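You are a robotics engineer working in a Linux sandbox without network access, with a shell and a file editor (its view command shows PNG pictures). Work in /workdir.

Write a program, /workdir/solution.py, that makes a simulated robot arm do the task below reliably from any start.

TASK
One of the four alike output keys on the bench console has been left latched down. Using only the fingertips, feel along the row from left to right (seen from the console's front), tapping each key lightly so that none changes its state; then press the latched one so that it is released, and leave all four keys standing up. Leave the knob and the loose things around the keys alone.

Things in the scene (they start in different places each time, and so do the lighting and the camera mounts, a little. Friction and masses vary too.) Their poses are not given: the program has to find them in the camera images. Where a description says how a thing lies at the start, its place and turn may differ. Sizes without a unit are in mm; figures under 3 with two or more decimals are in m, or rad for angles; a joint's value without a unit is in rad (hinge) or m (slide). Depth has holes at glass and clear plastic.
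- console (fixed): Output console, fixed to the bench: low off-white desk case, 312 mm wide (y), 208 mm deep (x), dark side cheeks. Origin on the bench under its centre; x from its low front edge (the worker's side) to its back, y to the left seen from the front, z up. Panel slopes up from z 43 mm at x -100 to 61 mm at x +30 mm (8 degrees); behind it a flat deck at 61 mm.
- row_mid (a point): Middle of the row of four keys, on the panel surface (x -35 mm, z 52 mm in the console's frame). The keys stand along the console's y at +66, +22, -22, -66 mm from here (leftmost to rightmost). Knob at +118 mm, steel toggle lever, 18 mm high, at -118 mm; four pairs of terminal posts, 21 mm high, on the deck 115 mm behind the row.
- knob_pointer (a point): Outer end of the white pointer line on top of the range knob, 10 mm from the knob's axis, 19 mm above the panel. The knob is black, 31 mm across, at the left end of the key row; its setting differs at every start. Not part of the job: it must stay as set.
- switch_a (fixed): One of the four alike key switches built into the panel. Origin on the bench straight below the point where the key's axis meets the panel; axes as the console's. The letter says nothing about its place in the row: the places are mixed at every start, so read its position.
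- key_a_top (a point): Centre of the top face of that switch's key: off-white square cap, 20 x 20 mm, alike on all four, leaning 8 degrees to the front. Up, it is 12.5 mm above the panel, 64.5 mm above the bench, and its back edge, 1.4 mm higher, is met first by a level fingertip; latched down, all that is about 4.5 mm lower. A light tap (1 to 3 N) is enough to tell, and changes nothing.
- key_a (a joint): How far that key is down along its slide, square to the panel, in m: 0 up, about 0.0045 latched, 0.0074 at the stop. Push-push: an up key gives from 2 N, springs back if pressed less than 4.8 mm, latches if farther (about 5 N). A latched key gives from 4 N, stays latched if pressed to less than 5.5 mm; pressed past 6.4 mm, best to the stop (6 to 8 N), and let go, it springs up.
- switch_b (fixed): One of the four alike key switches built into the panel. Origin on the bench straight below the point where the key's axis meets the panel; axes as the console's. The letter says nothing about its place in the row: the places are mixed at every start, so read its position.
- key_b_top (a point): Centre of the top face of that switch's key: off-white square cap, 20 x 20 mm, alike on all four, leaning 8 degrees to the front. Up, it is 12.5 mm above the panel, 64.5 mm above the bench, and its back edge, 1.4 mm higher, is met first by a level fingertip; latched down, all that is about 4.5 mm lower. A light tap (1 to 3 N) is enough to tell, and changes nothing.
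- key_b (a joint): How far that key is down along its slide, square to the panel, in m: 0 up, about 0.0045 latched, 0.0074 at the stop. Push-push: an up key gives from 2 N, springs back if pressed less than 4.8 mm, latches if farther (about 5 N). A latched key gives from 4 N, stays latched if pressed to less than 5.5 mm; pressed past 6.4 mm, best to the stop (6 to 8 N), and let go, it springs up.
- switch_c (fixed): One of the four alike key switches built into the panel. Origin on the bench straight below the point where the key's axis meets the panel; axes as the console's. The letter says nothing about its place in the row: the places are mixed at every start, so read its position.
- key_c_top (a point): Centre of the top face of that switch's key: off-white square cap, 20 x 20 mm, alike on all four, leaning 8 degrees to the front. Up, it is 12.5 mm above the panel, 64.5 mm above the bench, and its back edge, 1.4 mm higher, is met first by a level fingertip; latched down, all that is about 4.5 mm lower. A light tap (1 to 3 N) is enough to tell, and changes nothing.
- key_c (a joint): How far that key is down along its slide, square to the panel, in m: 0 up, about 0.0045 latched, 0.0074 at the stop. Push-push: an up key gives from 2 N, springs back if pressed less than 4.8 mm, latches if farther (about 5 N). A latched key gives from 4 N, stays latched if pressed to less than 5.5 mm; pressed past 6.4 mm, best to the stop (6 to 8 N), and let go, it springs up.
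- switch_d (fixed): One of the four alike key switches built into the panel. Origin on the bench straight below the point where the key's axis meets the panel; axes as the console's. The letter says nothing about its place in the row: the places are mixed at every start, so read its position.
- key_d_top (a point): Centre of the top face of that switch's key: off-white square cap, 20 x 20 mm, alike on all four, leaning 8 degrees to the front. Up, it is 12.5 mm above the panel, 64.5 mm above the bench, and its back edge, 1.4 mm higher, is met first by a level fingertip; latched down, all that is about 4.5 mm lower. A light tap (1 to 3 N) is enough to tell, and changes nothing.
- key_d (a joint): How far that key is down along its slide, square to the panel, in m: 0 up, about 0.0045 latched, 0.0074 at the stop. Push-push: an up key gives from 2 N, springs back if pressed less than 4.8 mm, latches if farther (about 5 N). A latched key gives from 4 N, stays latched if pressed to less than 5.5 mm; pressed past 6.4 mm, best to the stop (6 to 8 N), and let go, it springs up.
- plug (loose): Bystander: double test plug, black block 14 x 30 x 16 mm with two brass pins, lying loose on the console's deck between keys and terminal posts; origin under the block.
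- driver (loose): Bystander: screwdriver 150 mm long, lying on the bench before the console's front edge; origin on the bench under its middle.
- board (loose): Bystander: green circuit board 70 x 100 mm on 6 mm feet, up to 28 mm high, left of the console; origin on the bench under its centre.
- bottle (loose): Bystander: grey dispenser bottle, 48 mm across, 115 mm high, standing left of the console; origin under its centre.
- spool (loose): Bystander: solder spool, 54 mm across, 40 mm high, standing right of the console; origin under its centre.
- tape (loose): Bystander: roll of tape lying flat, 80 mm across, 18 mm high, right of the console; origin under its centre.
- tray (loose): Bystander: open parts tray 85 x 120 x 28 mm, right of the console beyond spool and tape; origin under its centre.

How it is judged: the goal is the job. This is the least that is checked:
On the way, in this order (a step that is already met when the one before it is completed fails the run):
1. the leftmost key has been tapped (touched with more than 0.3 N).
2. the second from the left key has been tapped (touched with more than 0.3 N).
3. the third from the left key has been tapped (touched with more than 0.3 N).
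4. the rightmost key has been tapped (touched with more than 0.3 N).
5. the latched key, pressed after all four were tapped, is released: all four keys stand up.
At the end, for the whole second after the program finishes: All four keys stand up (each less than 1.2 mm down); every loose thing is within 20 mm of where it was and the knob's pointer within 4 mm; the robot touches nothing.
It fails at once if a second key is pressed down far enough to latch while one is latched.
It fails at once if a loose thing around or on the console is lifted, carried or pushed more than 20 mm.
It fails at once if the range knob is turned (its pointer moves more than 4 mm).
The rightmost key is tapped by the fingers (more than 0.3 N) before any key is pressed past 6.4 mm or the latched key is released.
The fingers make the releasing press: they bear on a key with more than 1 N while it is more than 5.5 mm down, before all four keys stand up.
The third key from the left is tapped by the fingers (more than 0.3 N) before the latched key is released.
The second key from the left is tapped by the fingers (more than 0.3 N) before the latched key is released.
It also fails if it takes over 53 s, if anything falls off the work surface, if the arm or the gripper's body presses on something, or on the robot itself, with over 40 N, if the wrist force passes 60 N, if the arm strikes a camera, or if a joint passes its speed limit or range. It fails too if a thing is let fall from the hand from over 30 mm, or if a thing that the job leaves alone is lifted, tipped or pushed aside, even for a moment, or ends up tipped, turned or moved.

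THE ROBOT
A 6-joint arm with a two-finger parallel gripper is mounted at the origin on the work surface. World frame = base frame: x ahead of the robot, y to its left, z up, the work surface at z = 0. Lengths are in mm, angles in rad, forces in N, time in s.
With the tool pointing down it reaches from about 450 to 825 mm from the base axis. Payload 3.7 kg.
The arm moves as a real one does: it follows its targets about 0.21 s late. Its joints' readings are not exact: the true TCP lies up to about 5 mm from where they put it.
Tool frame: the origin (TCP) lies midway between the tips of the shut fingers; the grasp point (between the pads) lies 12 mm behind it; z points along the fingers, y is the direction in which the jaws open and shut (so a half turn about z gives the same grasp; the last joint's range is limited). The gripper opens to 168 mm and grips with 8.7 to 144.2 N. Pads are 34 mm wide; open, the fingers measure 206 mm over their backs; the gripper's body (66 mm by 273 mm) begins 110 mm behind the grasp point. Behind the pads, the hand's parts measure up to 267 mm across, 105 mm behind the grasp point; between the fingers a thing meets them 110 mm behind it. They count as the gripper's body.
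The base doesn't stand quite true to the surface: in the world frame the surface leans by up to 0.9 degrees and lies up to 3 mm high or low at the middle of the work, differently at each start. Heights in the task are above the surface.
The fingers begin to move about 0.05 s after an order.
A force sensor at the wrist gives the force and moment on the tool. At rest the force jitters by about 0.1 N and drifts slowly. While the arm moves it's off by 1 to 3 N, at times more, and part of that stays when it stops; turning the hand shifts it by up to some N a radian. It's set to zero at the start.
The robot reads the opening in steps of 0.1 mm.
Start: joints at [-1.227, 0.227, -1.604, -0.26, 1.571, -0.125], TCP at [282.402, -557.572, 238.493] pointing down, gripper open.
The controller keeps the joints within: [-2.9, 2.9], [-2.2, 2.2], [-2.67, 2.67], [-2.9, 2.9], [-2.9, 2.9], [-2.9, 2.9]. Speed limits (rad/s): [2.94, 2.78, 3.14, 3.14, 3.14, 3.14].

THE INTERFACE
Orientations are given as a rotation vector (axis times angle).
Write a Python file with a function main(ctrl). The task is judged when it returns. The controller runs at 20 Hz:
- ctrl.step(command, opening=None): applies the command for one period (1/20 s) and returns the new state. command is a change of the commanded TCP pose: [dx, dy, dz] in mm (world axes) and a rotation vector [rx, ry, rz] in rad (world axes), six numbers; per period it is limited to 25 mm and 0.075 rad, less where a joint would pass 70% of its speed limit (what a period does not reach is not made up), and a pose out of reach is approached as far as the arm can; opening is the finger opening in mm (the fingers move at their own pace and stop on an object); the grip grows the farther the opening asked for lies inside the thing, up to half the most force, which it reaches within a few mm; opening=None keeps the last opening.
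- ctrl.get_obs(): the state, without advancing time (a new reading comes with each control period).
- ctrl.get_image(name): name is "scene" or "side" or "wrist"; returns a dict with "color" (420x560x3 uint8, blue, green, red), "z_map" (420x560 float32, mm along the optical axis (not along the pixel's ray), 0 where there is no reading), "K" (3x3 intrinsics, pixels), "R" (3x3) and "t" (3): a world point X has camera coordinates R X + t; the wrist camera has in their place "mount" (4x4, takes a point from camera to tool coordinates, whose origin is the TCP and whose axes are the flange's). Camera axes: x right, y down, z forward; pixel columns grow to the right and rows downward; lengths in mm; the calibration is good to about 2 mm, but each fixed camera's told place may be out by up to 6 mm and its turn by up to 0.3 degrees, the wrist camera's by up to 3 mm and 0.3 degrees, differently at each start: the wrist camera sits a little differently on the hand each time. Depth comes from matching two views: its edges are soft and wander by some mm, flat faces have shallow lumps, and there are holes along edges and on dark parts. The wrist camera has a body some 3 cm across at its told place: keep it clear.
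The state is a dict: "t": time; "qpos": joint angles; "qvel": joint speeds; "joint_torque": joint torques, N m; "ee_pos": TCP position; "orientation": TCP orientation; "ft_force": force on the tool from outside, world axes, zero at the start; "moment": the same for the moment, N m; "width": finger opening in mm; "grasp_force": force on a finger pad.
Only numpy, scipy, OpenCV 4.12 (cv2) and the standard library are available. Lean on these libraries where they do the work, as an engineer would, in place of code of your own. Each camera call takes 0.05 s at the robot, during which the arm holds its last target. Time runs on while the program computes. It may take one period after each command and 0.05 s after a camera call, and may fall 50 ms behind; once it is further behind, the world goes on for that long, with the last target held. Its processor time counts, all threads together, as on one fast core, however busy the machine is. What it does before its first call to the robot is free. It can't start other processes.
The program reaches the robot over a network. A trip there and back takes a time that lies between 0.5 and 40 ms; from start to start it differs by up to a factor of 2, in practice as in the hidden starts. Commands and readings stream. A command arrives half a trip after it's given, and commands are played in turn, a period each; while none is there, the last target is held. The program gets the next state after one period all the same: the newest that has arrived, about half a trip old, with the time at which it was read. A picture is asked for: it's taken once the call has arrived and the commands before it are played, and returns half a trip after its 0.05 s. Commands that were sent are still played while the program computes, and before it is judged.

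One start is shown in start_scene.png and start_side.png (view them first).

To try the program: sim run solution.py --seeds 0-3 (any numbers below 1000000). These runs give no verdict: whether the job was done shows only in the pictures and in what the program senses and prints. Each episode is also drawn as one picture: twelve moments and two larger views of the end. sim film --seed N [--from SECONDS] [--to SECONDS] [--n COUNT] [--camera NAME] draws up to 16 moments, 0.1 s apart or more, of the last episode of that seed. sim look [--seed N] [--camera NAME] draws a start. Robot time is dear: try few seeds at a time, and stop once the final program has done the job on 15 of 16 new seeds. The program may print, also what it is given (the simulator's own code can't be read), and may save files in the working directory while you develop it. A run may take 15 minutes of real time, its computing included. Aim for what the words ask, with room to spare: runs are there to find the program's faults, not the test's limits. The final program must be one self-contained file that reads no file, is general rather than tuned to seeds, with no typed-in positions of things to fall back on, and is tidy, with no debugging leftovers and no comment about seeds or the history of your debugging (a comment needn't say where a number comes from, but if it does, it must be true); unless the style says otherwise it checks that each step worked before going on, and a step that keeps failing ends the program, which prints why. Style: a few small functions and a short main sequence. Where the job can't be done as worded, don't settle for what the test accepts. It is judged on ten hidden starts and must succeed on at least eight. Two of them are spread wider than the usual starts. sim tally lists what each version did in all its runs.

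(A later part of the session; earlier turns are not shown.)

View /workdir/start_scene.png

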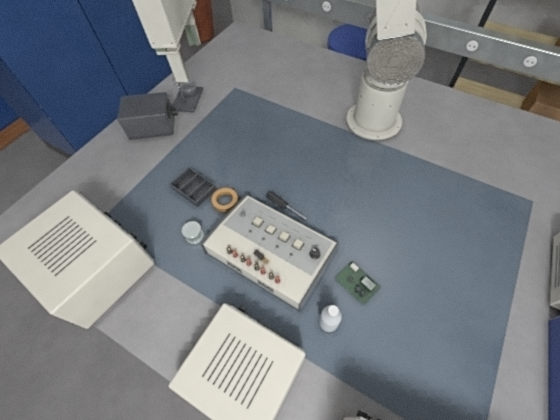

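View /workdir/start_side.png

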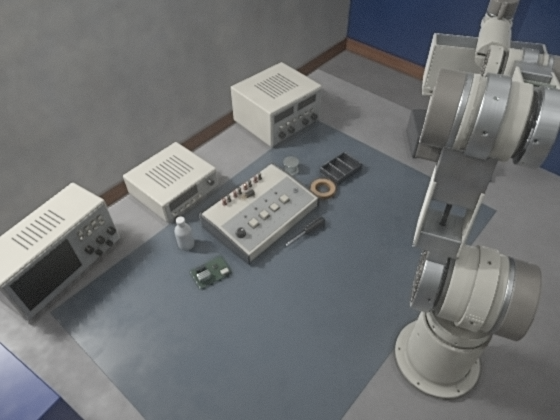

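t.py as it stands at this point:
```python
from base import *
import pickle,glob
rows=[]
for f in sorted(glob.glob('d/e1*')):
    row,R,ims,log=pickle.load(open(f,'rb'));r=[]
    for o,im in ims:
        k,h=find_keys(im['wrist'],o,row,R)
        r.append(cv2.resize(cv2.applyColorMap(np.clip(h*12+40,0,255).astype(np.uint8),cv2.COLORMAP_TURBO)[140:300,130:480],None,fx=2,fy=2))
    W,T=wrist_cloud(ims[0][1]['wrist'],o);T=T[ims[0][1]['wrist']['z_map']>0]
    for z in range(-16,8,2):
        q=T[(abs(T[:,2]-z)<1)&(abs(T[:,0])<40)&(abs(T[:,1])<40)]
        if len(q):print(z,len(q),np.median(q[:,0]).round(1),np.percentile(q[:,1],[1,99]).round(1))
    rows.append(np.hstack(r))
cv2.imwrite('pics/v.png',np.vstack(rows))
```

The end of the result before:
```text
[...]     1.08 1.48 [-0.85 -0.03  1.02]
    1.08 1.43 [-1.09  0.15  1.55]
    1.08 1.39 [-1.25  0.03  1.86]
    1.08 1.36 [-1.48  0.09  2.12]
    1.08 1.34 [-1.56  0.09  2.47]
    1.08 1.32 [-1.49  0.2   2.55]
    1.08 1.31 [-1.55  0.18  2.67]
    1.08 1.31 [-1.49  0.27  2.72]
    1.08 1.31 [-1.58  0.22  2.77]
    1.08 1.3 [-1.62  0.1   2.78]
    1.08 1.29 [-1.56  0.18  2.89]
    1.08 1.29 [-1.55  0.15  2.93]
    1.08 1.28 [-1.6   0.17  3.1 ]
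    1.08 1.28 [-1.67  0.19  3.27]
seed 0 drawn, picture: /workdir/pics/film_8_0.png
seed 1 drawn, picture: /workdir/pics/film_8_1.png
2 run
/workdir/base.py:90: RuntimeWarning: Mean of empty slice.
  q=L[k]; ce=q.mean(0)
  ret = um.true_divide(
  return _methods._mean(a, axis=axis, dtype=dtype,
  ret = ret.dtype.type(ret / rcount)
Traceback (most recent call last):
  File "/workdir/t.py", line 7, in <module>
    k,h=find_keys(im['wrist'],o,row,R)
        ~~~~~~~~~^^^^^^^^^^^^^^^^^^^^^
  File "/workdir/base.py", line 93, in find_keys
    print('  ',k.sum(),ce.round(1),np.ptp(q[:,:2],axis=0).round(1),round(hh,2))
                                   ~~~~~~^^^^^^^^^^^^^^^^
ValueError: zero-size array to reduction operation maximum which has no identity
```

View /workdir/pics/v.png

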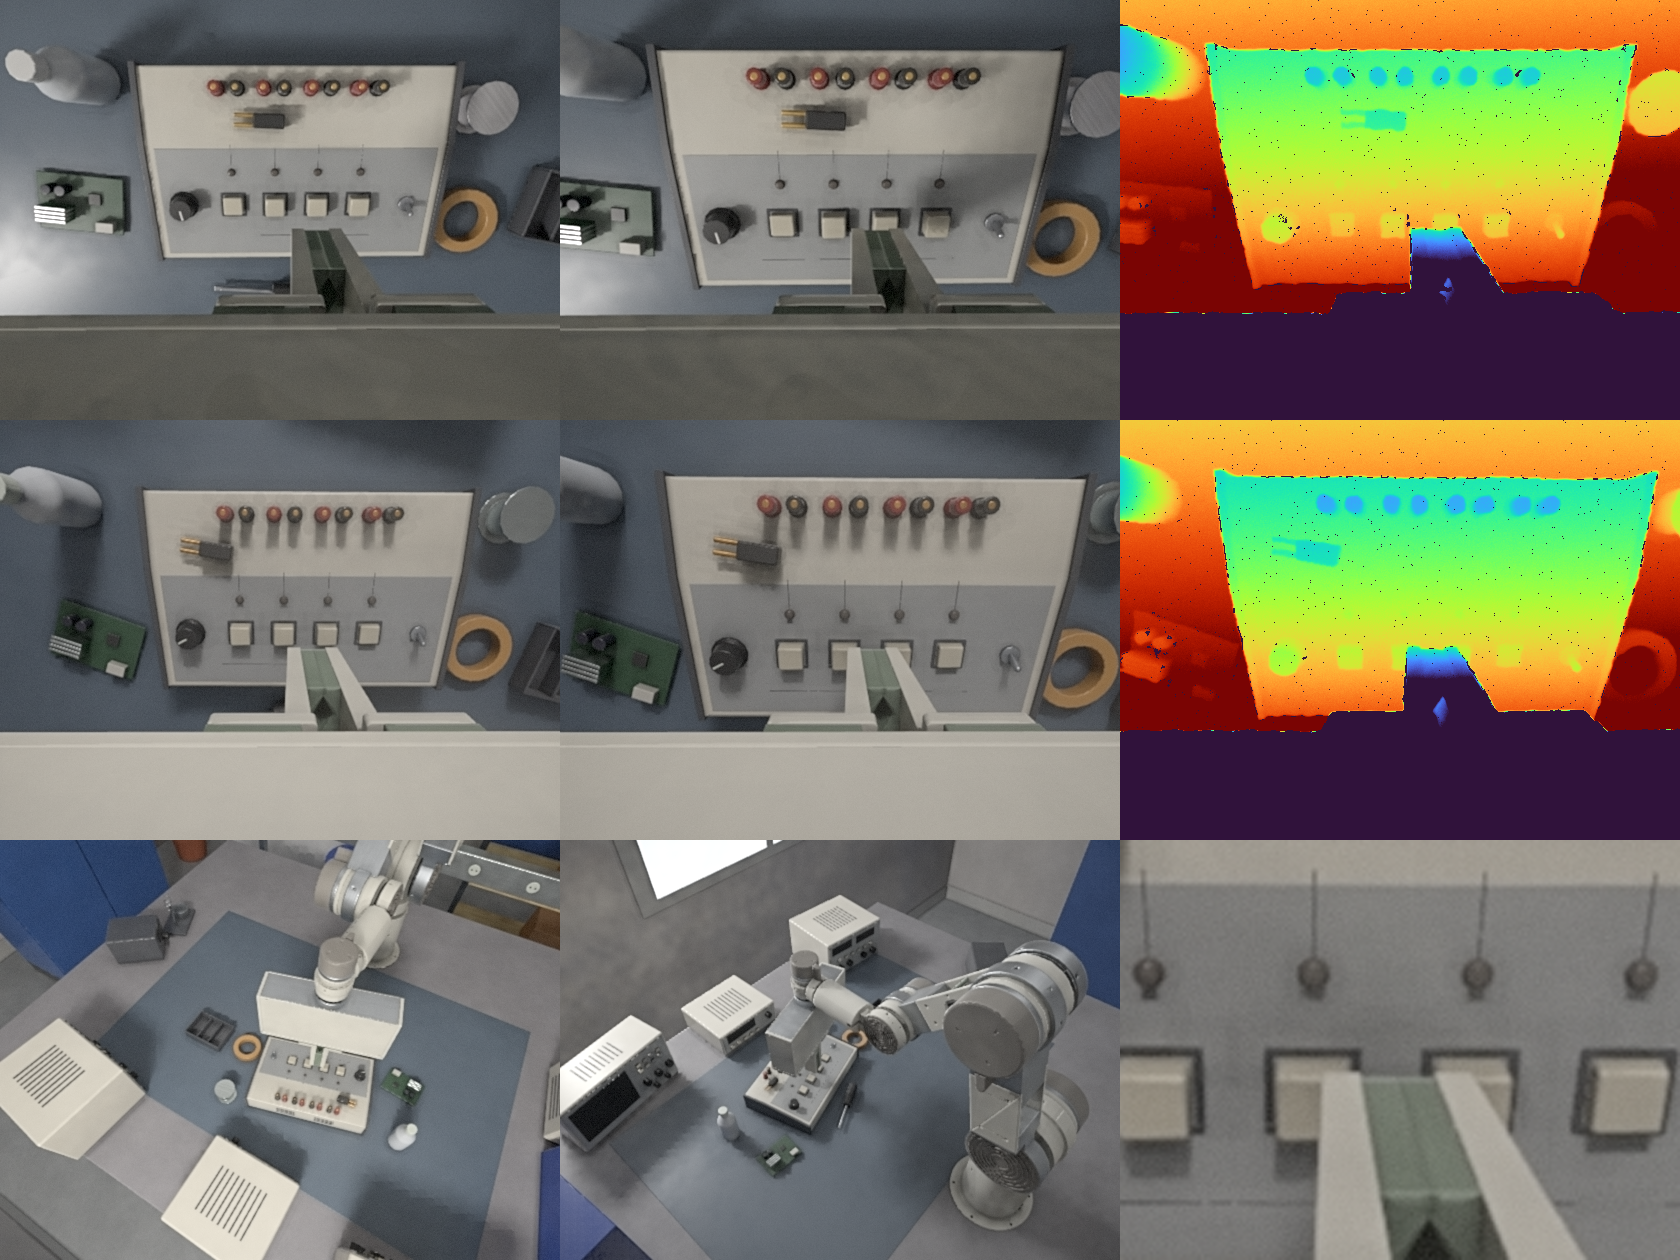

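```bash
cd /workdir; cat > solution.py <<'E'
"""Tap the console's four keys from left to right, then release the latched one.

A fixed camera finds the console and the wrist camera finds the keys. The shut
fingertips tap each key; the one met lowest is pressed to its stop, and a last
look confirms that all four stand up. Units: mm, N, s, rad.
"""
import cv2
import numpy as np
from scipy.spatial.transform import Rotation

DT = 0.05
ATTEMPTS = 3

# The console, in its own frame.
CONSOLE_SIZE = np.array([208.0, 312.0])
ROW_MID = np.array([-35.0, 0.0, 52.0])
PANEL_SLOPE = np.radians(8)
KEY_AXIS = np.array([-np.sin(PANEL_SLOPE), 0.0, np.cos(PANEL_SLOPE)])
KEY_PITCH = 44.0
KEY_WIDTH = 20.0
KEY_HEIGHT = 12.5
LATCH_DEPTH = 4.5
STOP_DEPTH = 7.4

# The hand.
VIEW_OFFSET = np.array([-10.0, 0.0, 90.0])  # from the row; the fingers hide no key
HOVER = 25.0         # above the panel, between keys
FIRST_GAP = 8.0      # the first slow approach allows for the camera's error
GAP = 2.2            # later ones start closer, as touch has measured that error
CREEP_SPEED = 1.1
TOUCH_FORCE = 0.7    # the arm's lag carries a tap on to about 2 N
STOP_FORCE = 6.0
MAX_FORCE = 12.0


class StepFailed(Exception):
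    """A step did not have the result it should."""


def retry(step):
    """Return step()'s result, trying again if it fails."""
    for _ in range(ATTEMPTS - 1):
        try:
            return step()
        except StepFailed as why:
            print(f"Trying again: {why}")
    return step()


class Arm:
    """Keeps the commanded pose and moves it smoothly, with the fingers shut."""

    def __init__(self, ctrl):
        self.ctrl = ctrl
        obs = ctrl.get_obs()
        self.pos = np.array(obs["ee_pos"])
        self.rot = Rotation.from_rotvec(obs["orientation"])

    def step(self, pos, rot=None):
        rot = self.rot if rot is None else rot
        command = np.r_[pos - self.pos, (rot * self.rot.inv()).as_rotvec()]
        self.pos, self.rot = pos, rot
        return self.ctrl.step(command, opening=0.0)

    def move(self, pos, rot=None, speed=130.0, turn_speed=0.9):
        """Minimum-jerk straight move at the given peak speeds; returns the states."""
        pos0, rot0 = self.pos, self.rot
        turn = np.zeros(3) if rot is None else (rot * rot0.inv()).as_rotvec()
        time = 1.875 * max(np.linalg.norm(pos - pos0) / speed, np.linalg.norm(turn) / turn_speed)
        u = np.linspace(0, 1, int(max(time, 0.4) / DT) + 2)[1:]
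        return [self.step(pos0 + s * (pos - pos0), Rotation.from_rotvec(s * turn) * rot0)
                for s in u**3 * (10 - 15 * u + 6 * u**2)]

    def settle(self):
        """Wait for the arm, check that it arrived, and return the force at rest."""
        states = [self.step(self.pos) for _ in range(15)]
        miss = np.linalg.norm(states[-1]["ee_pos"] - self.pos)
        if miss > 4:
            raise StepFailed(f"the arm is {miss:.0f} mm short of its target")
        return np.mean([s["ft_force"] for s in states[-6:]], axis=0)


def world_points(ctrl, camera):
    """Take a picture; return each pixel's world point, NaN where depth is missing."""
    image = ctrl.get_image(camera)
    depth = np.where(image["z_map"] > 0, image["z_map"], np.nan)
    v, u = np.indices(depth.shape)
    points = np.dstack([u * depth, v * depth, depth]) @ np.linalg.inv(image["K"]).T
    if camera != "wrist":
        return (points - image["t"]) @ image["R"]
    obs, mount = ctrl.get_obs(), image["mount"]
    tool = Rotation.from_rotvec(obs["orientation"]).as_matrix()
    return points @ (tool @ mount[:3, :3]).T + tool @ mount[:3, 3] + obs["ee_pos"]


def fit_plane(points):
    """Fit the surface most of the points lie on; return its z as a function of place."""
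    if len(points) < 200:
        raise StepFailed("too few depth readings")
    design = np.c_[points[:, :2], np.ones(len(points))]
    keep = np.ones(len(points), bool)
    for _ in range(8):
        coef = np.linalg.lstsq(design[keep], points[keep, 2], rcond=None)[0]
        error = abs(design @ coef - points[:, 2])
        keep = error <= np.percentile(error, 60)
    return lambda p: p[..., :2] @ coef[:2] + coef[2]


def find_console(ctrl):
    """Return the middle of the key row and the console's turn, roughly."""
    for camera in ("scene", "side"):
        points = world_points(ctrl, camera).reshape(-1, 3)
        points = points[(points[:, 0] > 150) & (np.hypot(points[:, 0], points[:, 1]) < 1000)]
        bench = fit_plane(points[abs(points[:, 2]) < 30][::20])
        height = points[:, 2] - bench(points)
        tops = points[(height > 35) & (height < 80), :2].astype(np.float32)
        for patch in broad_patches(tops):
            centre, size, angle = cv2.minAreaRect(patch)
            if abs(np.sort(size) - CONSOLE_SIZE).max() < 40:
                yaw = (angle + 90 * (size[0] > size[1]) + 90) % 180 - 90
                frame = Rotation.from_euler("z", yaw, degrees=True)
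                return np.r_[centre, bench(np.array(centre))] + frame.apply(ROW_MID), frame
    raise StepFailed("the console is not seen")


def broad_patches(xy, cell=5.0):
    """Group points into patches, leaving out whatever is under 15 cells across."""
    if len(xy) == 0:
        return []
    cells = ((xy - xy.min(axis=0)) / cell).astype(int) + 3
    grid = np.zeros(cells.max(axis=0) + 4, np.uint8)
    grid[tuple(cells.T)] = 1
    grid = cv2.morphologyEx(grid, cv2.MORPH_CLOSE, np.ones((3, 3), np.uint8))
    disc = cv2.getStructuringElement(cv2.MORPH_ELLIPSE, (15, 15))
    count, labels = cv2.connectedComponents(cv2.morphologyEx(grid, cv2.MORPH_OPEN, disc))
    return [xy[labels[tuple(cells.T)] == i] for i in range(1, count)]


def find_caps(points):
    """In a point image about the row, return (x, y, panel z, height) of each key cap."""
    near = (abs(points) < [45, 135, 40]).all(axis=2)
    panel = fit_plane(points[near][::4])
    height = np.where(near, points[..., 2] - panel(points), 0)
    count, labels = cv2.connectedComponents(cv2.medianBlur((height > 4.5).astype(np.uint8), 5))
    caps = []
    for i in range(1, count):
        blob = (labels == i) & near
        if blob.sum() < 100:
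            continue
        top = blob & (height > 0.7 * np.percentile(height[blob], 70))
        xy = points[top][:, :2]
        centre = xy.mean(axis=0)
        core = np.argsort(np.linalg.norm(xy - centre, axis=1))[:len(xy) // 3]
        rise = np.median(height[top][core])
        if abs(np.ptp(xy, axis=0) - KEY_WIDTH).max() < 7 and rise < KEY_HEIGHT + 2.5:
            caps.append([*centre, panel(centre), rise])
    return np.array(sorted(caps, key=lambda cap: -cap[1]))


def look_at_keys(arm, row, frame):
    """Return the keys' feet on the panel and their heights above it, left to right."""
    arm.move(row + frame.apply(VIEW_OFFSET), speed=180.0)
    arm.settle()
    caps = find_caps((world_points(arm.ctrl, "wrist") - row) @ frame.as_matrix())
    if len(caps) != 4:
        raise StepFailed(f"{len(caps)} keys are seen, not four")
    if abs(np.linalg.norm(np.diff(caps[:, :2], axis=0), axis=1) - KEY_PITCH).max() > 5:
        raise StepFailed("the keys seen are not evenly spaced")
    return row + frame.apply(caps[:, :3]), caps[:, 3]


def creep(arm, foot, axis, start, end):
    """Come down a key's axis slowly between two levels, yielding (level, force)."""
    arm.move(foot + start * axis, speed=60.0)
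    rest = arm.settle()
    for level in np.arange(start, end, -CREEP_SPEED * DT):
        state = arm.step(foot + level * axis)
        yield (state["ee_pos"] - foot) @ axis, (state["ft_force"] - rest) @ axis


def tap(arm, foot, axis, expected, gap):
    """Tap a key lightly; return the level above the panel at which it was met."""
    hover = foot + HOVER * axis
    arm.move(hover)
    for level, force in creep(arm, foot, axis, expected + gap, expected - gap - 1):
        if force > TOUCH_FORCE:
            break
    rest = arm.ctrl.get_obs()["ft_force"] @ axis - force
    # The arm lags, so a true touch still shows in the first states of the retreat.
    lagging = arm.move(hover, speed=60.0)[:4]
    if np.median([s["ft_force"] @ axis - rest for s in lagging]) < TOUCH_FORCE:
        raise StepFailed("no key is felt where one was seen")
    return level


def feel_row(arm, feet, heights, axis):
    """Tap the keys from left to right; return the levels at which they were met."""
    levels, error, gap = [], 0.0, FIRST_GAP
    for foot, height in zip(feet, heights):
        levels.append(retry(lambda: tap(arm, foot, axis, height + error, gap)))
        error, gap = levels[-1] - height, GAP
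    return np.array(levels)


def pick_latched(levels):
    """Return the index of the one key that was felt clearly lower than the rest."""
    lowest, second = np.argsort(levels)[:2]
    if levels[second] - levels[lowest] < LATCH_DEPTH / 2:
        raise StepFailed(f"no single key feels latched: levels {levels.round(1)} mm")
    return lowest


def press(arm, foot, axis, latched_level):
    """Press the latched key to its stop and let it go."""
    hover = foot + HOVER * axis
    stop = latched_level - (STOP_DEPTH - LATCH_DEPTH)
    arm.move(hover, speed=180.0)
    for level, force in creep(arm, foot, axis, latched_level + 1.2, stop - 2.5):
        if force > MAX_FORCE or (force > STOP_FORCE and level < stop):
            break
    arm.move(hover, speed=30.0)


def release(arm, row, frame, key, foot, level):
    """Release the latched key, pressing once more if it is seen to have stayed down."""
    for _ in range(2):
        press(arm, foot, frame.apply(KEY_AXIS), level)
        _, heights = retry(lambda: look_at_keys(arm, row, frame))
        down = np.flatnonzero(heights < KEY_HEIGHT - 0.65 * LATCH_DEPTH)
        if len(down) == 0:
            return heights
        if list(down) != [key]:
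            break
    raise StepFailed(f"not all keys stand up: heights {heights.round(1)} mm")


def main(ctrl):
    arm = Arm(ctrl)
    try:
        row, frame = retry(lambda: find_console(ctrl))
        pointing_down = frame * Rotation.from_euler("x", np.pi)
        arm.move(np.r_[row[:2], arm.pos[2]], pointing_down, speed=420.0)
        feet, heights = retry(lambda: look_at_keys(arm, row, frame))
        levels = feel_row(arm, feet, heights, frame.apply(KEY_AXIS))
        key = pick_latched(levels)
        print(f"Keys felt at {levels.round(1)} mm: key {key + 1} from the left is latched.")
        heights = release(arm, row, frame, key, feet[key], levels[key])
        print(f"Released: the keys stand {heights.round(1)} mm above the panel.")
    except StepFailed as why:
        print(f"Stopped: {why}")
E
cat > dbg_tail.py <<'E'

_main=main; _creep=creep; _look=look_at_keys
SEG=[];LOG=[]
def creep(arm,foot,axis,start,end):
    SEG.append((len(LOG),foot,axis)); return _creep(arm,foot,axis,start,end)
def look_at_keys(arm,row,frame):
    f,h=_look(arm,row,frame); print('look',f.mean(0).round(0),'yaw',frame.as_rotvec(degrees=True)[2].round(),'coarse err',frame.inv().apply(f.mean(0)-row).round(0),h.round(1)); return f,h
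class W:
    def __init__(s,c): s.c=c; s.get_obs=c.get_obs; s.get_image=c.get_image
    def step(s,*a,**k):
        o=s.c.step(*a,**k); LOG.append(o); return o
def main(ctrl):
    import pickle
    _main(W(ctrl))
    pk=[]
    for j,(i,foot,axis) in enumerate(SEG):
        L=LOG[i:SEG[j+1][0] if j+1<len(SEG) else None]
        f=np.array([o['ft_force']@axis for o in L]); z=np.array([(o['ee_pos']-foot)@axis for o in L])
        f-=f[19:26].mean(); m=z.argmin(); pk.append((round(f[20:m+5].max(),1).item(),round(z[m],1).item()))
    print('peak N, lowest level',pk,'q3',min(o['qpos'][2] for o in LOG).round(2))
    pickle.dump((SEG,LOG),open('d/log_%d.pkl'%SEG[0][1][0],'wb'))
E
cat solution.py dbg_tail.py > dbg.py; sim run dbg.py --seeds 0-3
cat > t.py <<'E'
import pickle,glob,numpy as np
for fn in sorted(glob.glob('d/log*'))[:2]:
    S,L=pickle.load(open(fn,'rb'));i,foot,ax=S[-1];L=L[i:]
    f=np.array([o['ft_force']@ax for o in L]); z=np.array([(o['ee_pos']-foot)@ax for o in L]);f-=f[19:26].mean()
    print(' '.join('%.2f:%.1f'%a for a in list(zip(z,f))[40:z.argmin()+16:2]))
E
python3 t.py
```

```text
seed 0: ran (41.29 s)
  peaks (forces smoothed over 0.04 s; joint_speed as a share of its limit): {'wrist_N': 10.51, 'joint_speed': 0.27}
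  printed:
    look [459. -73.  58.] yaw -17.0 coarse err [ 4.  6. -1.] [ 7.4 11.7 11.9 11.5]
    Keys felt at [ 7.3 12.1 12.5 12.9] mm: key 1 from the left is latched.
    look [459. -73.  58.] yaw -17.0 coarse err [ 4.  6. -1.] [12.  11.9 11.9 11.5]
    Released: the keys stand [12.  11.9 11.9 11.5] mm above the panel.
    peak N, lowest level [(1.8, 7.1), (2.1, 12.0), (2.2, 12.4), (2.0, 12.8), (10.1, 3.9)] q3 -2.42
seed 1: ran (38.94 s)
  peaks (forces smoothed over 0.04 s; joint_speed as a share of its limit): {'wrist_N': 8.77, 'joint_speed': 0.29}
  printed:
    look [546.  55.  55.] yaw 16.0 coarse err [-2.  2.  9.] [11.7 11.5 11.6  7.1]
    Keys felt at [12.6 12.7 13.   8.6] mm: key 4 from the left is latched.
    look [546.  56.  56.] yaw 16.0 coarse err [-2.  2.  9.] [11.7 11.5 11.4 11.6]
    Released: the keys stand [11.7 11.5 11.4 11.6] mm above the panel.
    peak N, lowest level [(1.8, 12.5), (1.8, 12.6), (2.2, 12.9), (1.9, 8.4), (8.4, 5.4)] q3 -2.16
seed 2: ran (40.18 s)
  peaks (forces smoothed over 0.04 s; joint_speed as a share of its limit): {'wrist_N': 9.8, 'joint_speed': 0.26}
  printed:
    look [ 451. -123.   54.] yaw -14.0 coarse err [ 3. -0.  7.] [11.7 11.7 11.6  7.3]
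    Keys felt at [13.  12.9 13.   8.3] mm: key 4 from the left is latched.
    look [ 451. -123.   54.] yaw -14.0 coarse err [ 3. -0.  7.] [11.8 11.6 11.5 11.8]
    Released: the keys stand [11.8 11.6 11.5 11.8] mm above the panel.
    peak N, lowest level [(2.0, 12.9), (2.1, 12.8), (2.3, 12.9), (2.0, 8.2), (9.3, 5.1)] q3 -2.4
seed 3: ran (42.18 s)
  peaks (forces smoothed over 0.04 s; joint_speed as a share of its limit): {'wrist_N': 9.42, 'joint_speed': 0.26}
  printed:
    look [566. -54.  55.] yaw 3.0 coarse err [-0.  2.  4.] [11.8  7.2 11.7 11.8]
    Keys felt at [11.1  6.7 11.7 12. ] mm: key 2 from the left is latched.
    look [566. -54.  55.] yaw 3.0 coarse err [-0.  2.  4.] [11.5 11.6 11.8 11.5]
    Released: the keys stand [11.5 11.6 11.8 11.5] mm above the panel.
    peak N, lowest level [(2.0, 11.0), (2.1, 6.6), (2.1, 11.6), (1.8, 11.9), (9.1, 3.5)] q3 -2.08
seed 0 drawn, picture: /workdir/pics/film_12_0.png
seed 1 drawn, picture: /workdir/pics/film_12_1.png
seed 2 drawn, picture: /workdir/pics/film_12_2.png
seed 3 drawn, picture: /workdir/pics/film_12_3.png
4 run
9.43:-0.0 9.32:-0.1 9.21:-0.0 9.10:-0.1 8.99:-0.1 8.88:-0.1 8.77:0.0 8.66:0.1 8.55:-0.0 8.44:0.0 8.34:0.4 8.25:1.0 8.16:2.0 8.07:2.9 7.97:4.1 7.86:4.5 7.74:4.5 7.62:4.4 7.50:4.6 7.39:4.8 7.27:4.8 7.16:4.6 7.05:4.8 6.94:4.9 6.83:4.9 6.72:4.9 6.60:5.0 6.49:5.0 6.38:4.9 6.27:5.2 6.16:5.3 6.05:5.3 5.94:5.3 5.83:5.4 5.72:5.4 5.61:5.5 5.51:5.5 5.40:5.6 5.29:5.4 5.18:6.2 5.11:8.1 5.06:9.3 5.06:9.3 5.17:6.1 5.98:4.5 7.57:3.4 9.78:2.3 12.50:1.1 15.33:0.1
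8.44:0.2 8.33:0.1 8.22:0.1 8.11:0.1 8.00:0.1 7.89:0.1 7.78:0.0 7.67:0.2 7.56:0.2 7.45:0.2 7.35:0.3 7.26:0.8 7.16:1.6 7.07:2.3 6.97:3.4 6.88:4.2 6.76:4.4 6.64:4.4 6.52:4.4 6.40:4.7 6.29:4.6 6.18:4.9 6.07:4.8 5.95:4.7 5.84:4.8 5.73:4.8 5.62:5.1 5.50:5.2 5.39:5.0 5.29:5.1 5.17:5.2 5.06:5.0 4.95:5.3 4.84:5.4 4.73:5.6 4.63:5.5 4.52:5.6 4.41:5.6 4.30:5.6 4.19:5.6 4.09:5.9 4.01:7.8 3.94:9.6 3.92:10.1 3.92:10.0 4.14:5.4 5.11:4.6 6.77:3.6 9.05:1.9 11.74:0.7 14.46:-0.3 17.49:0.2
```

```bash
cd /workdir; python3 - <<'E'
s=open('solution.py').read()
def r(a,b):
    global s
    assert s.count(a)==1,a
    s=s.replace(a,b)
r("CREEP_SPEED = 1.1\n","TAP_SPEED = 1.25\n")
r('''def creep(arm, foot, axis, start, end):
    """Come down a key's axis slowly between two levels, yielding (level, force)."""
    arm.move(foot + start * axis, speed=60.0)
    rest = arm.settle()
    for level in np.arange(start, end, -CREEP_SPEED * DT):
        state = arm.step(foot + level * axis)
        yield (state["ee_pos"] - foot) @ axis, (state["ft_force"] - rest) @ axis
''','''def stroke(arm, foot, axis, start, end, speed, done):
    """Go down a key's axis at speed(level) until done(level, force), then lift off.

    Levels are measured from the key's foot; the slow part runs from start to end at
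    most. Returns the turning level and the force felt while the lagging arm turns.
    """
    hover = foot + HOVER * axis
    arm.move(hover)
    arm.move(foot + start * axis, speed=60.0)
    rest = arm.settle()
    level = start
    while (arm.pos - foot) @ axis > end:
        state = arm.step(arm.pos - speed(level) * DT * axis)
        level = (state["ee_pos"] - foot) @ axis
        if done(level, (state["ft_force"] - rest) @ axis):
            break
    turning = arm.move(hover, speed=50.0)[:4]
    return level, np.median([(s["ft_force"] - rest) @ axis for s in turning])
''')
a=s.index('    hover = foot + HOVER * axis\n    arm.move(hover)\n    for level');b=s.index('        raise StepFailed("no key is felt')
s=s[:a]+'''    level, force = stroke(arm, foot, axis, expected + gap, expected - gap - 1,
                          speed=lambda _: TAP_SPEED, done=lambda _, f: f > TOUCH_FORCE)
    if force < TOUCH_FORCE:
'''+s[b:]
a=s.index('    """Press the latched key to its');b=s.index('\n\ndef release')
s=s[:a]+'''    """Press the latched key to its stop, slowing as it nears it, and let it go."""
    stop = latched_level - (STOP_DEPTH - LATCH_DEPTH)
    stroke(arm, foot, axis, latched_level + 1.2, stop - 2.5,
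           speed=lambda level: np.clip(1.3 * (level - stop), 0.3, 2.5),
           done=lambda level, f: f > (STOP_FORCE if level < stop else MAX_FORCE))
'''+s[b:]
r("speed=130.0,","speed=160.0,")
r("VIEW_OFFSET), speed=180.0)","VIEW_OFFSET))")
open('solution.py','w').write(s)
d=open('dbg_tail.py').read()
d=d.replace("_creep=creep","_creep=stroke").replace("def creep(arm,foot,axis,start,end):","def stroke(arm,foot,axis,*a,**k):").replace("_creep(arm,foot,axis,start,end)","_creep(arm,foot,axis,*a,**k)")
d=d.replace("class W:","_settle=Arm.settle; REST=[]\ndef settle(s):\n    r=_settle(s); REST.append((len(LOG),r)); return r\nArm.settle=settle\nclass W:")
d=d.replace("f-=f[19:26].mean();","n,r=next(x for x in REST if x[0]>i); f-=r@axis;").replace("f[20:m+5]","f[n-i:m+5]")
open('dbg_tail.py','w').write(d)
E
cat solution.py dbg_tail.py > dbg.py; sim run dbg.py --seeds 4-9
```

```text
seed 4: ran (34.64 s)
  peaks (forces smoothed over 0.04 s; joint_speed as a share of its limit): {'wrist_N': 7.31, 'joint_speed': 0.27}
  printed:
    look [585.  12.  56.] yaw -14.0 coarse err [ 5.  3. -3.] [12.  11.6  7.4 11.7]
    Keys felt at [15.4 15.7 11.2 16. ] mm: key 3 from the left is latched.
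    look [585.  12.  56.] yaw -14.0 coarse err [ 5.  3. -3.] [11.9 11.3 12.1 11.7]
    Released: the keys stand [11.9 11.3 12.1 11.7] mm above the panel.
    peak N, lowest level [(2.2, 15.2), (2.1, 15.5), (1.9, 11.0), (2.1, 15.9), (6.6, 8.0)] q3 -2.06
seed 5: ran (37.45 s)
  peaks (forces smoothed over 0.04 s; joint_speed as a share of its limit): {'wrist_N': 6.7, 'joint_speed': 0.28}
  printed:
    look [630. 127.  56.] yaw -6.0 coarse err [ 2.  2. -1.] [ 7.1 11.9 11.5 11.6]
    Keys felt at [10.2 14.9 14.9 15. ] mm: key 1 from the left is latched.
    look [630. 127.  56.] yaw -6.0 coarse err [ 2.  2. -1.] [11.9 11.9 11.3 11.6]
    Released: the keys stand [11.9 11.9 11.3 11.6] mm above the panel.
    peak N, lowest level [(1.3, 10.1), (1.4, 14.8), (2.0, 14.8), (1.9, 14.9), (6.4, 7.0)] q3 -1.98
seed 6: ran (38.38 s)
  peaks (forces smoothed over 0.04 s; joint_speed as a share of its limit): {'wrist_N': 7.21, 'joint_speed': 0.26}
  printed:
    look [544. -59.  59.] yaw -3.0 coarse err [-4.  1.  3.] [11.6 11.4 11.8  7. ]
    Keys felt at [11.2 11.4 11.6  7.2] mm: key 4 from the left is latched.
    look [544. -59.  59.] yaw -3.0 coarse err [-4.  1.  3.] [11.6 11.6 11.7 12.1]
    Released: the keys stand [11.6 11.6 11.7 12.1] mm above the panel.
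    peak N, lowest level [(2.1, 11.0), (2.1, 11.2), (2.2, 11.4), (2.2, 7.1), (6.8, 4.1)] q3 -2.13
seed 7: ran (38.75 s)
  peaks (forces smoothed over 0.04 s; joint_speed as a share of its limit): {'wrist_N': 6.99, 'joint_speed': 0.29}
  printed:
    look [587. 135.  62.] yaw -10.0 coarse err [6. 1. 7.] [11.6 11.6  7.3 12. ]
    Keys felt at [10.6 10.7  6.1 10.9] mm: key 3 from the left is latched.
    look [587. 135.  62.] yaw -10.0 coarse err [6. 1. 7.] [11.5 11.5 11.9 11.6]
    Released: the keys stand [11.5 11.5 11.9 11.6] mm above the panel.
    peak N, lowest level [(1.9, 10.4), (2.0, 10.6), (2.4, 5.9), (2.0, 10.8), (6.6, 3.0)] q3 -2.04
seed 8: ran (36.83 s)
  peaks (forces smoothed over 0.04 s; joint_speed as a share of its limit): {'wrist_N': 7.05, 'joint_speed': 0.3}
  printed:
    look [444.  63.  56.] yaw 10.0 coarse err [-3.  4.  9.] [11.3  7.  11.7 11.6]
    Keys felt at [12.5  8.  12.6 12.7] mm: key 2 from the left is latched.
    look [444.  63.  56.] yaw 10.0 coarse err [-3.  4.  9.] [11.7 11.5 11.8 11.9]
    Released: the keys stand [11.7 11.5 11.8 11.9] mm above the panel.
    peak N, lowest level [(2.2, 12.3), (1.8, 7.8), (2.0, 12.4), (2.2, 12.5), (6.7, 4.8)] q3 -2.46
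seed 9: ran (37.49 s)
  peaks (forces smoothed over 0.04 s; joint_speed as a share of its limit): {'wrist_N': 7.43, 'joint_speed': 0.28}
  printed:
    look [517.   6.  55.] yaw 10.0 coarse err [ 4. -3.  5.] [ 7.3 11.6 11.6 11.4]
    Keys felt at [ 7.3 12.  12.1 12.4] mm: key 1 from the left is latched.
    look [517.   6.  56.] yaw 10.0 coarse err [ 4. -4.  5.] [11.8 11.7 11.7 11.7]
    Released: the keys stand [11.8 11.7 11.7 11.7] mm above the panel.
    peak N, lowest level [(2.4, 7.2), (2.3, 11.9), (2.2, 12.0), (2.1, 12.2), (6.8, 4.2)] q3 -2.26
seed 4 drawn, picture: /workdir/pics/film_18_4.png
seed 5 drawn, picture: /workdir/pics/film_18_5.png
seed 6 drawn, picture: /workdir/pics/film_18_6.png
seed 7 drawn, picture: /workdir/pics/film_18_7.png
seed 8 drawn, picture: /workdir/pics/film_18_8.png
seed 9 drawn, picture: /workdir/pics/film_18_9.png
6 run
```

```bash
cd /workdir; sim film --seed 8 --from 10 --to 36 --n 16 --camera wrist; sed -n '/^def stroke/,$p' solution.py
```

View /workdir/pics/film_18_8.png

```text
picture: /workdir/pics/part_0_8.png
def stroke(arm, foot, axis, start, end, speed, done):
    """Go down a key's axis at speed(level) until done(level, force), then lift off.

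    Levels are measured from the key's foot; the slow part runs from start to end at
    most. Returns the turning level and the force felt while the lagging arm turns.
    """
    hover = foot + HOVER * axis
    arm.move(hover)
    arm.move(foot + start * axis, speed=60.0)
    rest = arm.settle()
    level = start
    while (arm.pos - foot) @ axis > end:
        state = arm.step(arm.pos - speed(level) * DT * axis)
        level = (state["ee_pos"] - foot) @ axis
        if done(level, (state["ft_force"] - rest) @ axis):
            break
    turning = arm.move(hover, speed=50.0)[:4]
    return level, np.median([(s["ft_force"] - rest) @ axis for s in turning])


def tap(arm, foot, axis, expected, gap):
    """Tap a key lightly; return the level above the panel at which it was met."""
    level, force = stroke(arm, foot, axis, expected + gap, expected - gap - 1,
                          speed=lambda _: TAP_SPEED, done=lambda _, f: f > TOUCH_FORCE)
    if force < TOUCH_FORCE:
        raise StepFailed("no key is felt where one was seen")
    return level


def feel_row(arm, feet, heights, axis):
    """Tap the keys from left to right; return the levels at which they were met."""
    levels, error, gap = [], 0.0, FIRST_GAP
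    for foot, height in zip(feet, heights):
        levels.append(retry(lambda: tap(arm, foot, axis, height + error, gap)))
        error, gap = levels[-1] - height, GAP
    return np.array(levels)


def pick_latched(levels):
    """Return the index of the one key that was felt clearly lower than the rest."""
    lowest, second = np.argsort(levels)[:2]
    if levels[second] - levels[lowest] < LATCH_DEPTH / 2:
        raise StepFailed(f"no single key feels latched: levels {levels.round(1)} mm")
    return lowest


def press(arm, foot, axis, latched_level):
    """Press the latched key to its stop, slowing as it nears it, and let it go."""
    stop = latched_level - (STOP_DEPTH - LATCH_DEPTH)
    stroke(arm, foot, axis, latched_level + 1.2, stop - 2.5,
           speed=lambda level: np.clip(1.3 * (level - stop), 0.3, 2.5),
           done=lambda level, f: f > (STOP_FORCE if level < stop else MAX_FORCE))


def release(arm, row, frame, key, foot, level):
    """Release the latched key, pressing once more if it is seen to have stayed down."""
    for _ in range(2):
        press(arm, foot, frame.apply(KEY_AXIS), level)
        _, heights = retry(lambda: look_at_keys(arm, row, frame))
        down = np.flatnonzero(heights < KEY_HEIGHT - 0.65 * LATCH_DEPTH)
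        if len(down) == 0:
            return heights
        if list(down) != [key]:
            break
    raise StepFailed(f"not all keys stand up: heights {heights.round(1)} mm")


def main(ctrl):
    arm = Arm(ctrl)
    try:
        row, frame = retry(lambda: find_console(ctrl))
        pointing_down = frame * Rotation.from_euler("x", np.pi)
        arm.move(np.r_[row[:2], arm.pos[2]], pointing_down, speed=420.0)
        feet, heights = retry(lambda: look_at_keys(arm, row, frame))
        levels = feel_row(arm, feet, heights, frame.apply(KEY_AXIS))
        key = pick_latched(levels)
        print(f"Keys felt at {levels.round(1)} mm: key {key + 1} from the left is latched.")
        heights = release(arm, row, frame, key, feet[key], levels[key])
        print(f"Released: the keys stand {heights.round(1)} mm above the panel.")
    except StepFailed as why:
        print(f"Stopped: {why}")
```

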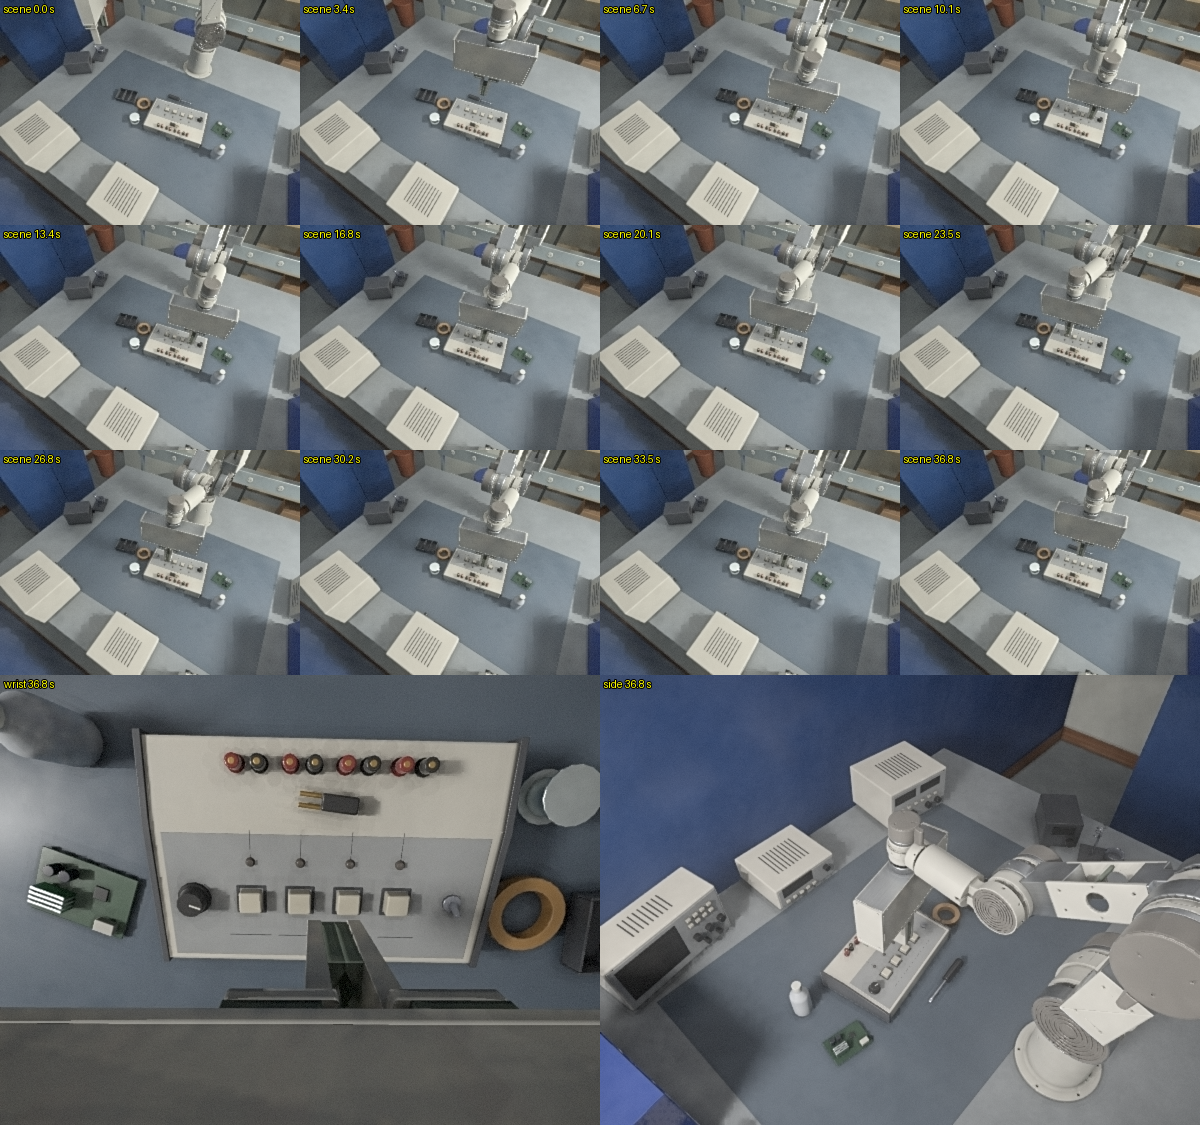

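```bash
cd /workdir; sed -i 's/\[-10.0, 0.0, 90.0\]/[-20.0, 0.0, 90.0]/' solution.py; grep -n "^VIEW_OFFSET" solution.py; sim run solution.py --seeds 1000-1007
```

View /workdir/pics/part_0_8.png

```text
26:VIEW_OFFSET = np.array([-20.0, 0.0, 90.0])  # from the row; the fingers hide no key
seed 1000: ran (38.38 s)
  peaks (forces smoothed over 0.04 s; joint_speed as a share of its limit): {'wrist_N': 6.53, 'joint_speed': 0.27}
  printed:
    Keys felt at [11.3 11.5 11.6  7.2] mm: key 4 from the left is latched.
    Released: the keys stand [11.6 11.4 11.8 11.7] mm above the panel.
seed 1001: ran (36.51 s)
  peaks (forces smoothed over 0.04 s; joint_speed as a share of its limit): {'wrist_N': 7.11, 'joint_speed': 0.2}
  printed:
    Keys felt at [13.4 13.5  8.9 13.6] mm: key 3 from the left is latched.
    Released: the keys stand [11.6 11.6 11.8 11.8] mm above the panel.
seed 1002: ran (41.45 s)
  peaks (forces smoothed over 0.04 s; joint_speed as a share of its limit): {'wrist_N': 6.81, 'joint_speed': 0.28}
  printed:
    Keys felt at [10.1 10.4 10.5  6.1] mm: key 4 from the left is latched.
    Released: the keys stand [11.6 11.6 11.8 12.1] mm above the panel.
seed 1003: ran (38.03 s)
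  peaks (forces smoothed over 0.04 s; joint_speed as a share of its limit): {'wrist_N': 6.99, 'joint_speed': 0.28}
  printed:
    Keys felt at [11.8 12.1 12.2  7.9] mm: key 4 from the left is latched.
    Released: the keys stand [11.4 12.1 11.7 11.9] mm above the panel.
seed 1004: ran (39.68 s)
  peaks (forces smoothed over 0.04 s; joint_speed as a share of its limit): {'wrist_N': 7.18, 'joint_speed': 0.28}
  printed:
    Keys felt at [10.  10.1  5.4 10.2] mm: key 3 from the left is latched.
    Released: the keys stand [11.5 11.7 11.7 11.8] mm above the panel.
seed 1005: ran (40.63 s)
  peaks (forces smoothed over 0.04 s; joint_speed as a share of its limit): {'wrist_N': 7.11, 'joint_speed': 0.29}
  printed:
    Keys felt at [10.5 10.6 10.8  6.3] mm: key 4 from the left is latched.
    Released: the keys stand [11.6 11.6 11.8 11.8] mm above the panel.
seed 1006: ran (35.44 s)
  peaks (forces smoothed over 0.04 s; joint_speed as a share of its limit): {'wrist_N': 6.9, 'joint_speed': 0.33}
  printed:
    Keys felt at [15.3 15.4 15.5 11. ] mm: key 4 from the left is latched.
    Released: the keys stand [11.8 11.6 11.9 11.7] mm above the panel.
seed 1007: ran (39.26 s)
  peaks (forces smoothed over 0.04 s; joint_speed as a share of its limit): {'wrist_N': 6.81, 'joint_speed': 0.31}
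  printed:
    Keys felt at [ 8.2 13.  13.2 13.4] mm: key 1 from the left is latched.
    Released: the keys stand [11.8 11.4 11.6 11.9] mm above the panel.
seed 1000 drawn, picture: /workdir/pics/film_26_1000.png
seed 1001 drawn, picture: /workdir/pics/film_26_1001.png
seed 1002 drawn, picture: /workdir/pics/film_26_1002.png
seed 1003 drawn, picture: /workdir/pics/film_26_1003.png
seed 1004 drawn, picture: /workdir/pics/film_26_1004.png
seed 1005 drawn, picture: /workdir/pics/film_26_1005.png
seed 1006 drawn, picture: /workdir/pics/film_26_1006.png
seed 1007 drawn, picture: /workdir/pics/film_26_1007.png
8 run
```

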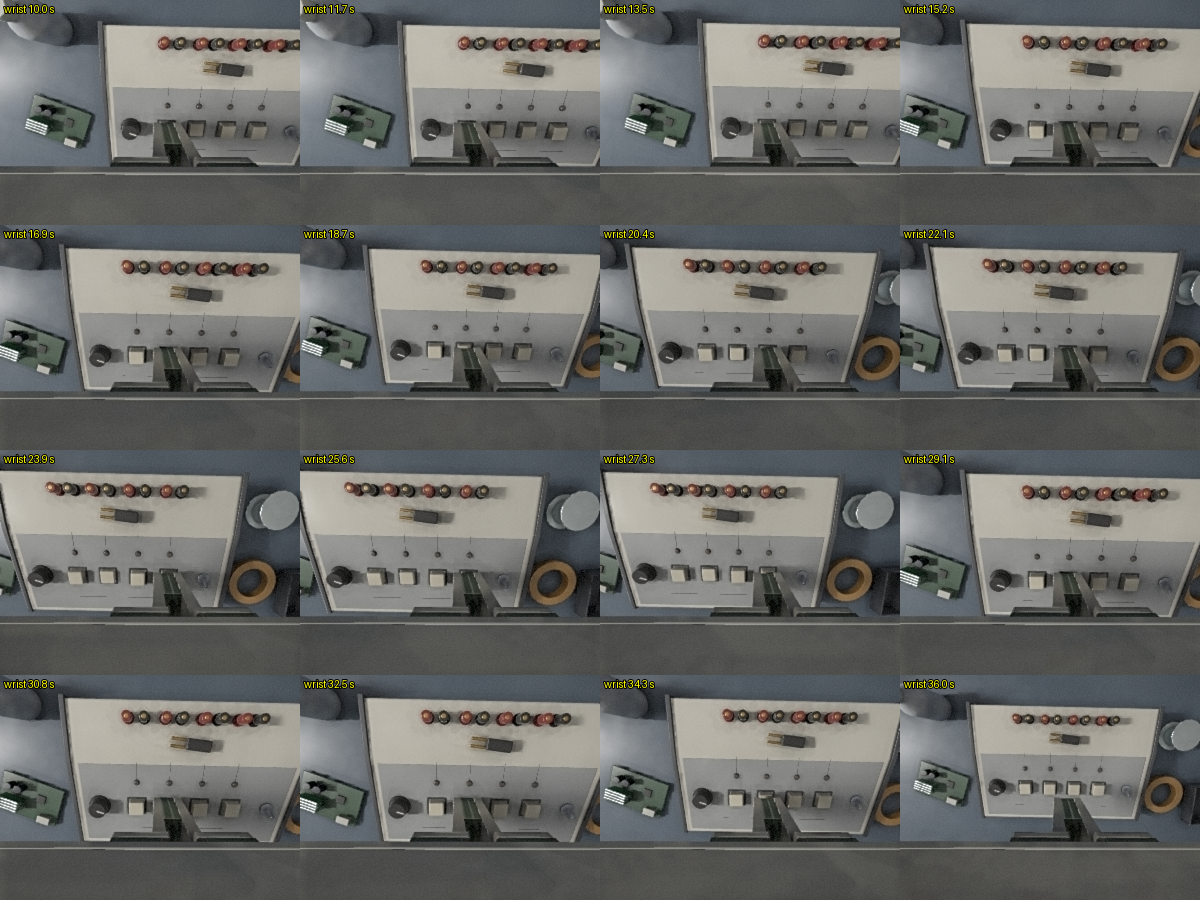

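```bash
cd /workdir; sim run solution.py --seeds 1008-1015; sim tally; rm -rf base.py cap.py e1.py e2.py t.py v.py dbg.py dbg_tail.py d __pycache__; ls
```

```text
seed 1008: ran (38.5 s)
  peaks (forces smoothed over 0.04 s; joint_speed as a share of its limit): {'wrist_N': 6.71, 'joint_speed': 0.3}
  printed:
    Keys felt at [ 6.7 11.7 11.8 12.1] mm: key 1 from the left is latched.
    Released: the keys stand [11.9 11.8 11.8 11.8] mm above the panel.
seed 1009: ran (37.8 s)
  peaks (forces smoothed over 0.04 s; joint_speed as a share of its limit): {'wrist_N': 6.71, 'joint_speed': 0.27}
  printed:
    Keys felt at [12.6 12.9  8.4 13.4] mm: key 3 from the left is latched.
    Released: the keys stand [11.5 11.6 11.9 11.7] mm above the panel.
seed 1010: ran (35.08 s)
  peaks (forces smoothed over 0.04 s; joint_speed as a share of its limit): {'wrist_N': 7.16, 'joint_speed': 0.28}
  printed:
    Keys felt at [15.6 11.  16.  16. ] mm: key 2 from the left is latched.
    Released: the keys stand [11.5 11.8 11.6 11.8] mm above the panel.
seed 1011: ran (38.41 s)
  peaks (forces smoothed over 0.04 s; joint_speed as a share of its limit): {'wrist_N': 6.92, 'joint_speed': 0.3}
  printed:
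    Keys felt at [10.6 15.1 15.2 15.1] mm: key 1 from the left is latched.
    Released: the keys stand [11.7 11.7 11.7 11.6] mm above the panel.
seed 1012: ran (37.66 s)
  peaks (forces smoothed over 0.04 s; joint_speed as a share of its limit): {'wrist_N': 7.08, 'joint_speed': 0.33}
  printed:
    Keys felt at [ 7.8 12.6 13.  13.2] mm: key 1 from the left is latched.
    Released: the keys stand [11.6 11.6 11.7 11.5] mm above the panel.
seed 1013: ran (37.1 s)
  peaks (forces smoothed over 0.04 s; joint_speed as a share of its limit): {'wrist_N': 7.15, 'joint_speed': 0.25}
  printed:
    Keys felt at [12.5 12.6 12.6  8.1] mm: key 4 from the left is latched.
    Released: the keys stand [11.6 12.  12.  12. ] mm above the panel.
seed 1014: ran (39.05 s)
  peaks (forces smoothed over 0.04 s; joint_speed as a share of its limit): {'wrist_N': 7.05, 'joint_speed': 0.31}
  printed:
    Keys felt at [12.2 12.7 13.1  8.8] mm: key 4 from the left is latched.
    Released: the keys stand [11.6 11.5 11.6 11.7] mm above the panel.
seed 1015: ran (38.35 s)
  peaks (forces smoothed over 0.04 s; joint_speed as a share of its limit): {'wrist_N': 7.23, 'joint_speed': 0.29}
  printed:
    Keys felt at [12.6 12.7  8.2 13. ] mm: key 3 from the left is latched.
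    Released: the keys stand [11.9 11.9 11.5 11.9] mm above the panel.
seed 1008 drawn, picture: /workdir/pics/film_34_1008.png
seed 1009 drawn, picture: /workdir/pics/film_34_1009.png
seed 1010 drawn, picture: /workdir/pics/film_34_1010.png
seed 1011 drawn, picture: /workdir/pics/film_34_1011.png
seed 1012 drawn, picture: /workdir/pics/film_34_1012.png
seed 1013 drawn, picture: /workdir/pics/film_34_1013.png
seed 1014 drawn, picture: /workdir/pics/film_34_1014.png
seed 1015 drawn, picture: /workdir/pics/film_34_1015.png
8 run
version 1, cap.py: 4 runs, on seeds 0-3; peak wrist force 0 N, highest fall 0 mm, largest shift of a thing to be left alone 0 mm
version 2, e1.py: 2 runs, on seeds 0-1; peak wrist force 1 N, highest fall 0 mm, largest shift of a thing to be left alone 0 mm
version 3, e2.py: 2 runs, on seeds 0-1; peak wrist force 4 N, highest fall 0 mm, largest shift of a thing to be left alone 0 mm
version 4, dbg.py: 4 runs, on seeds 0-3; peak wrist force 10 N, highest fall 0 mm, largest shift of a thing to be left alone 0 mm
version 5, dbg.py: 6 runs, on seeds 4-9; peak wrist force 7 N, highest fall 0 mm, largest shift of a thing to be left alone 0 mm
version 6, solution.py as it stands: 16 runs, on seeds 1000-1015; peak wrist force 7 N, highest fall 0 mm, largest shift of a thing to be left alone 0 mm
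pics
solution.py
start_scene.png
start_side.png
```

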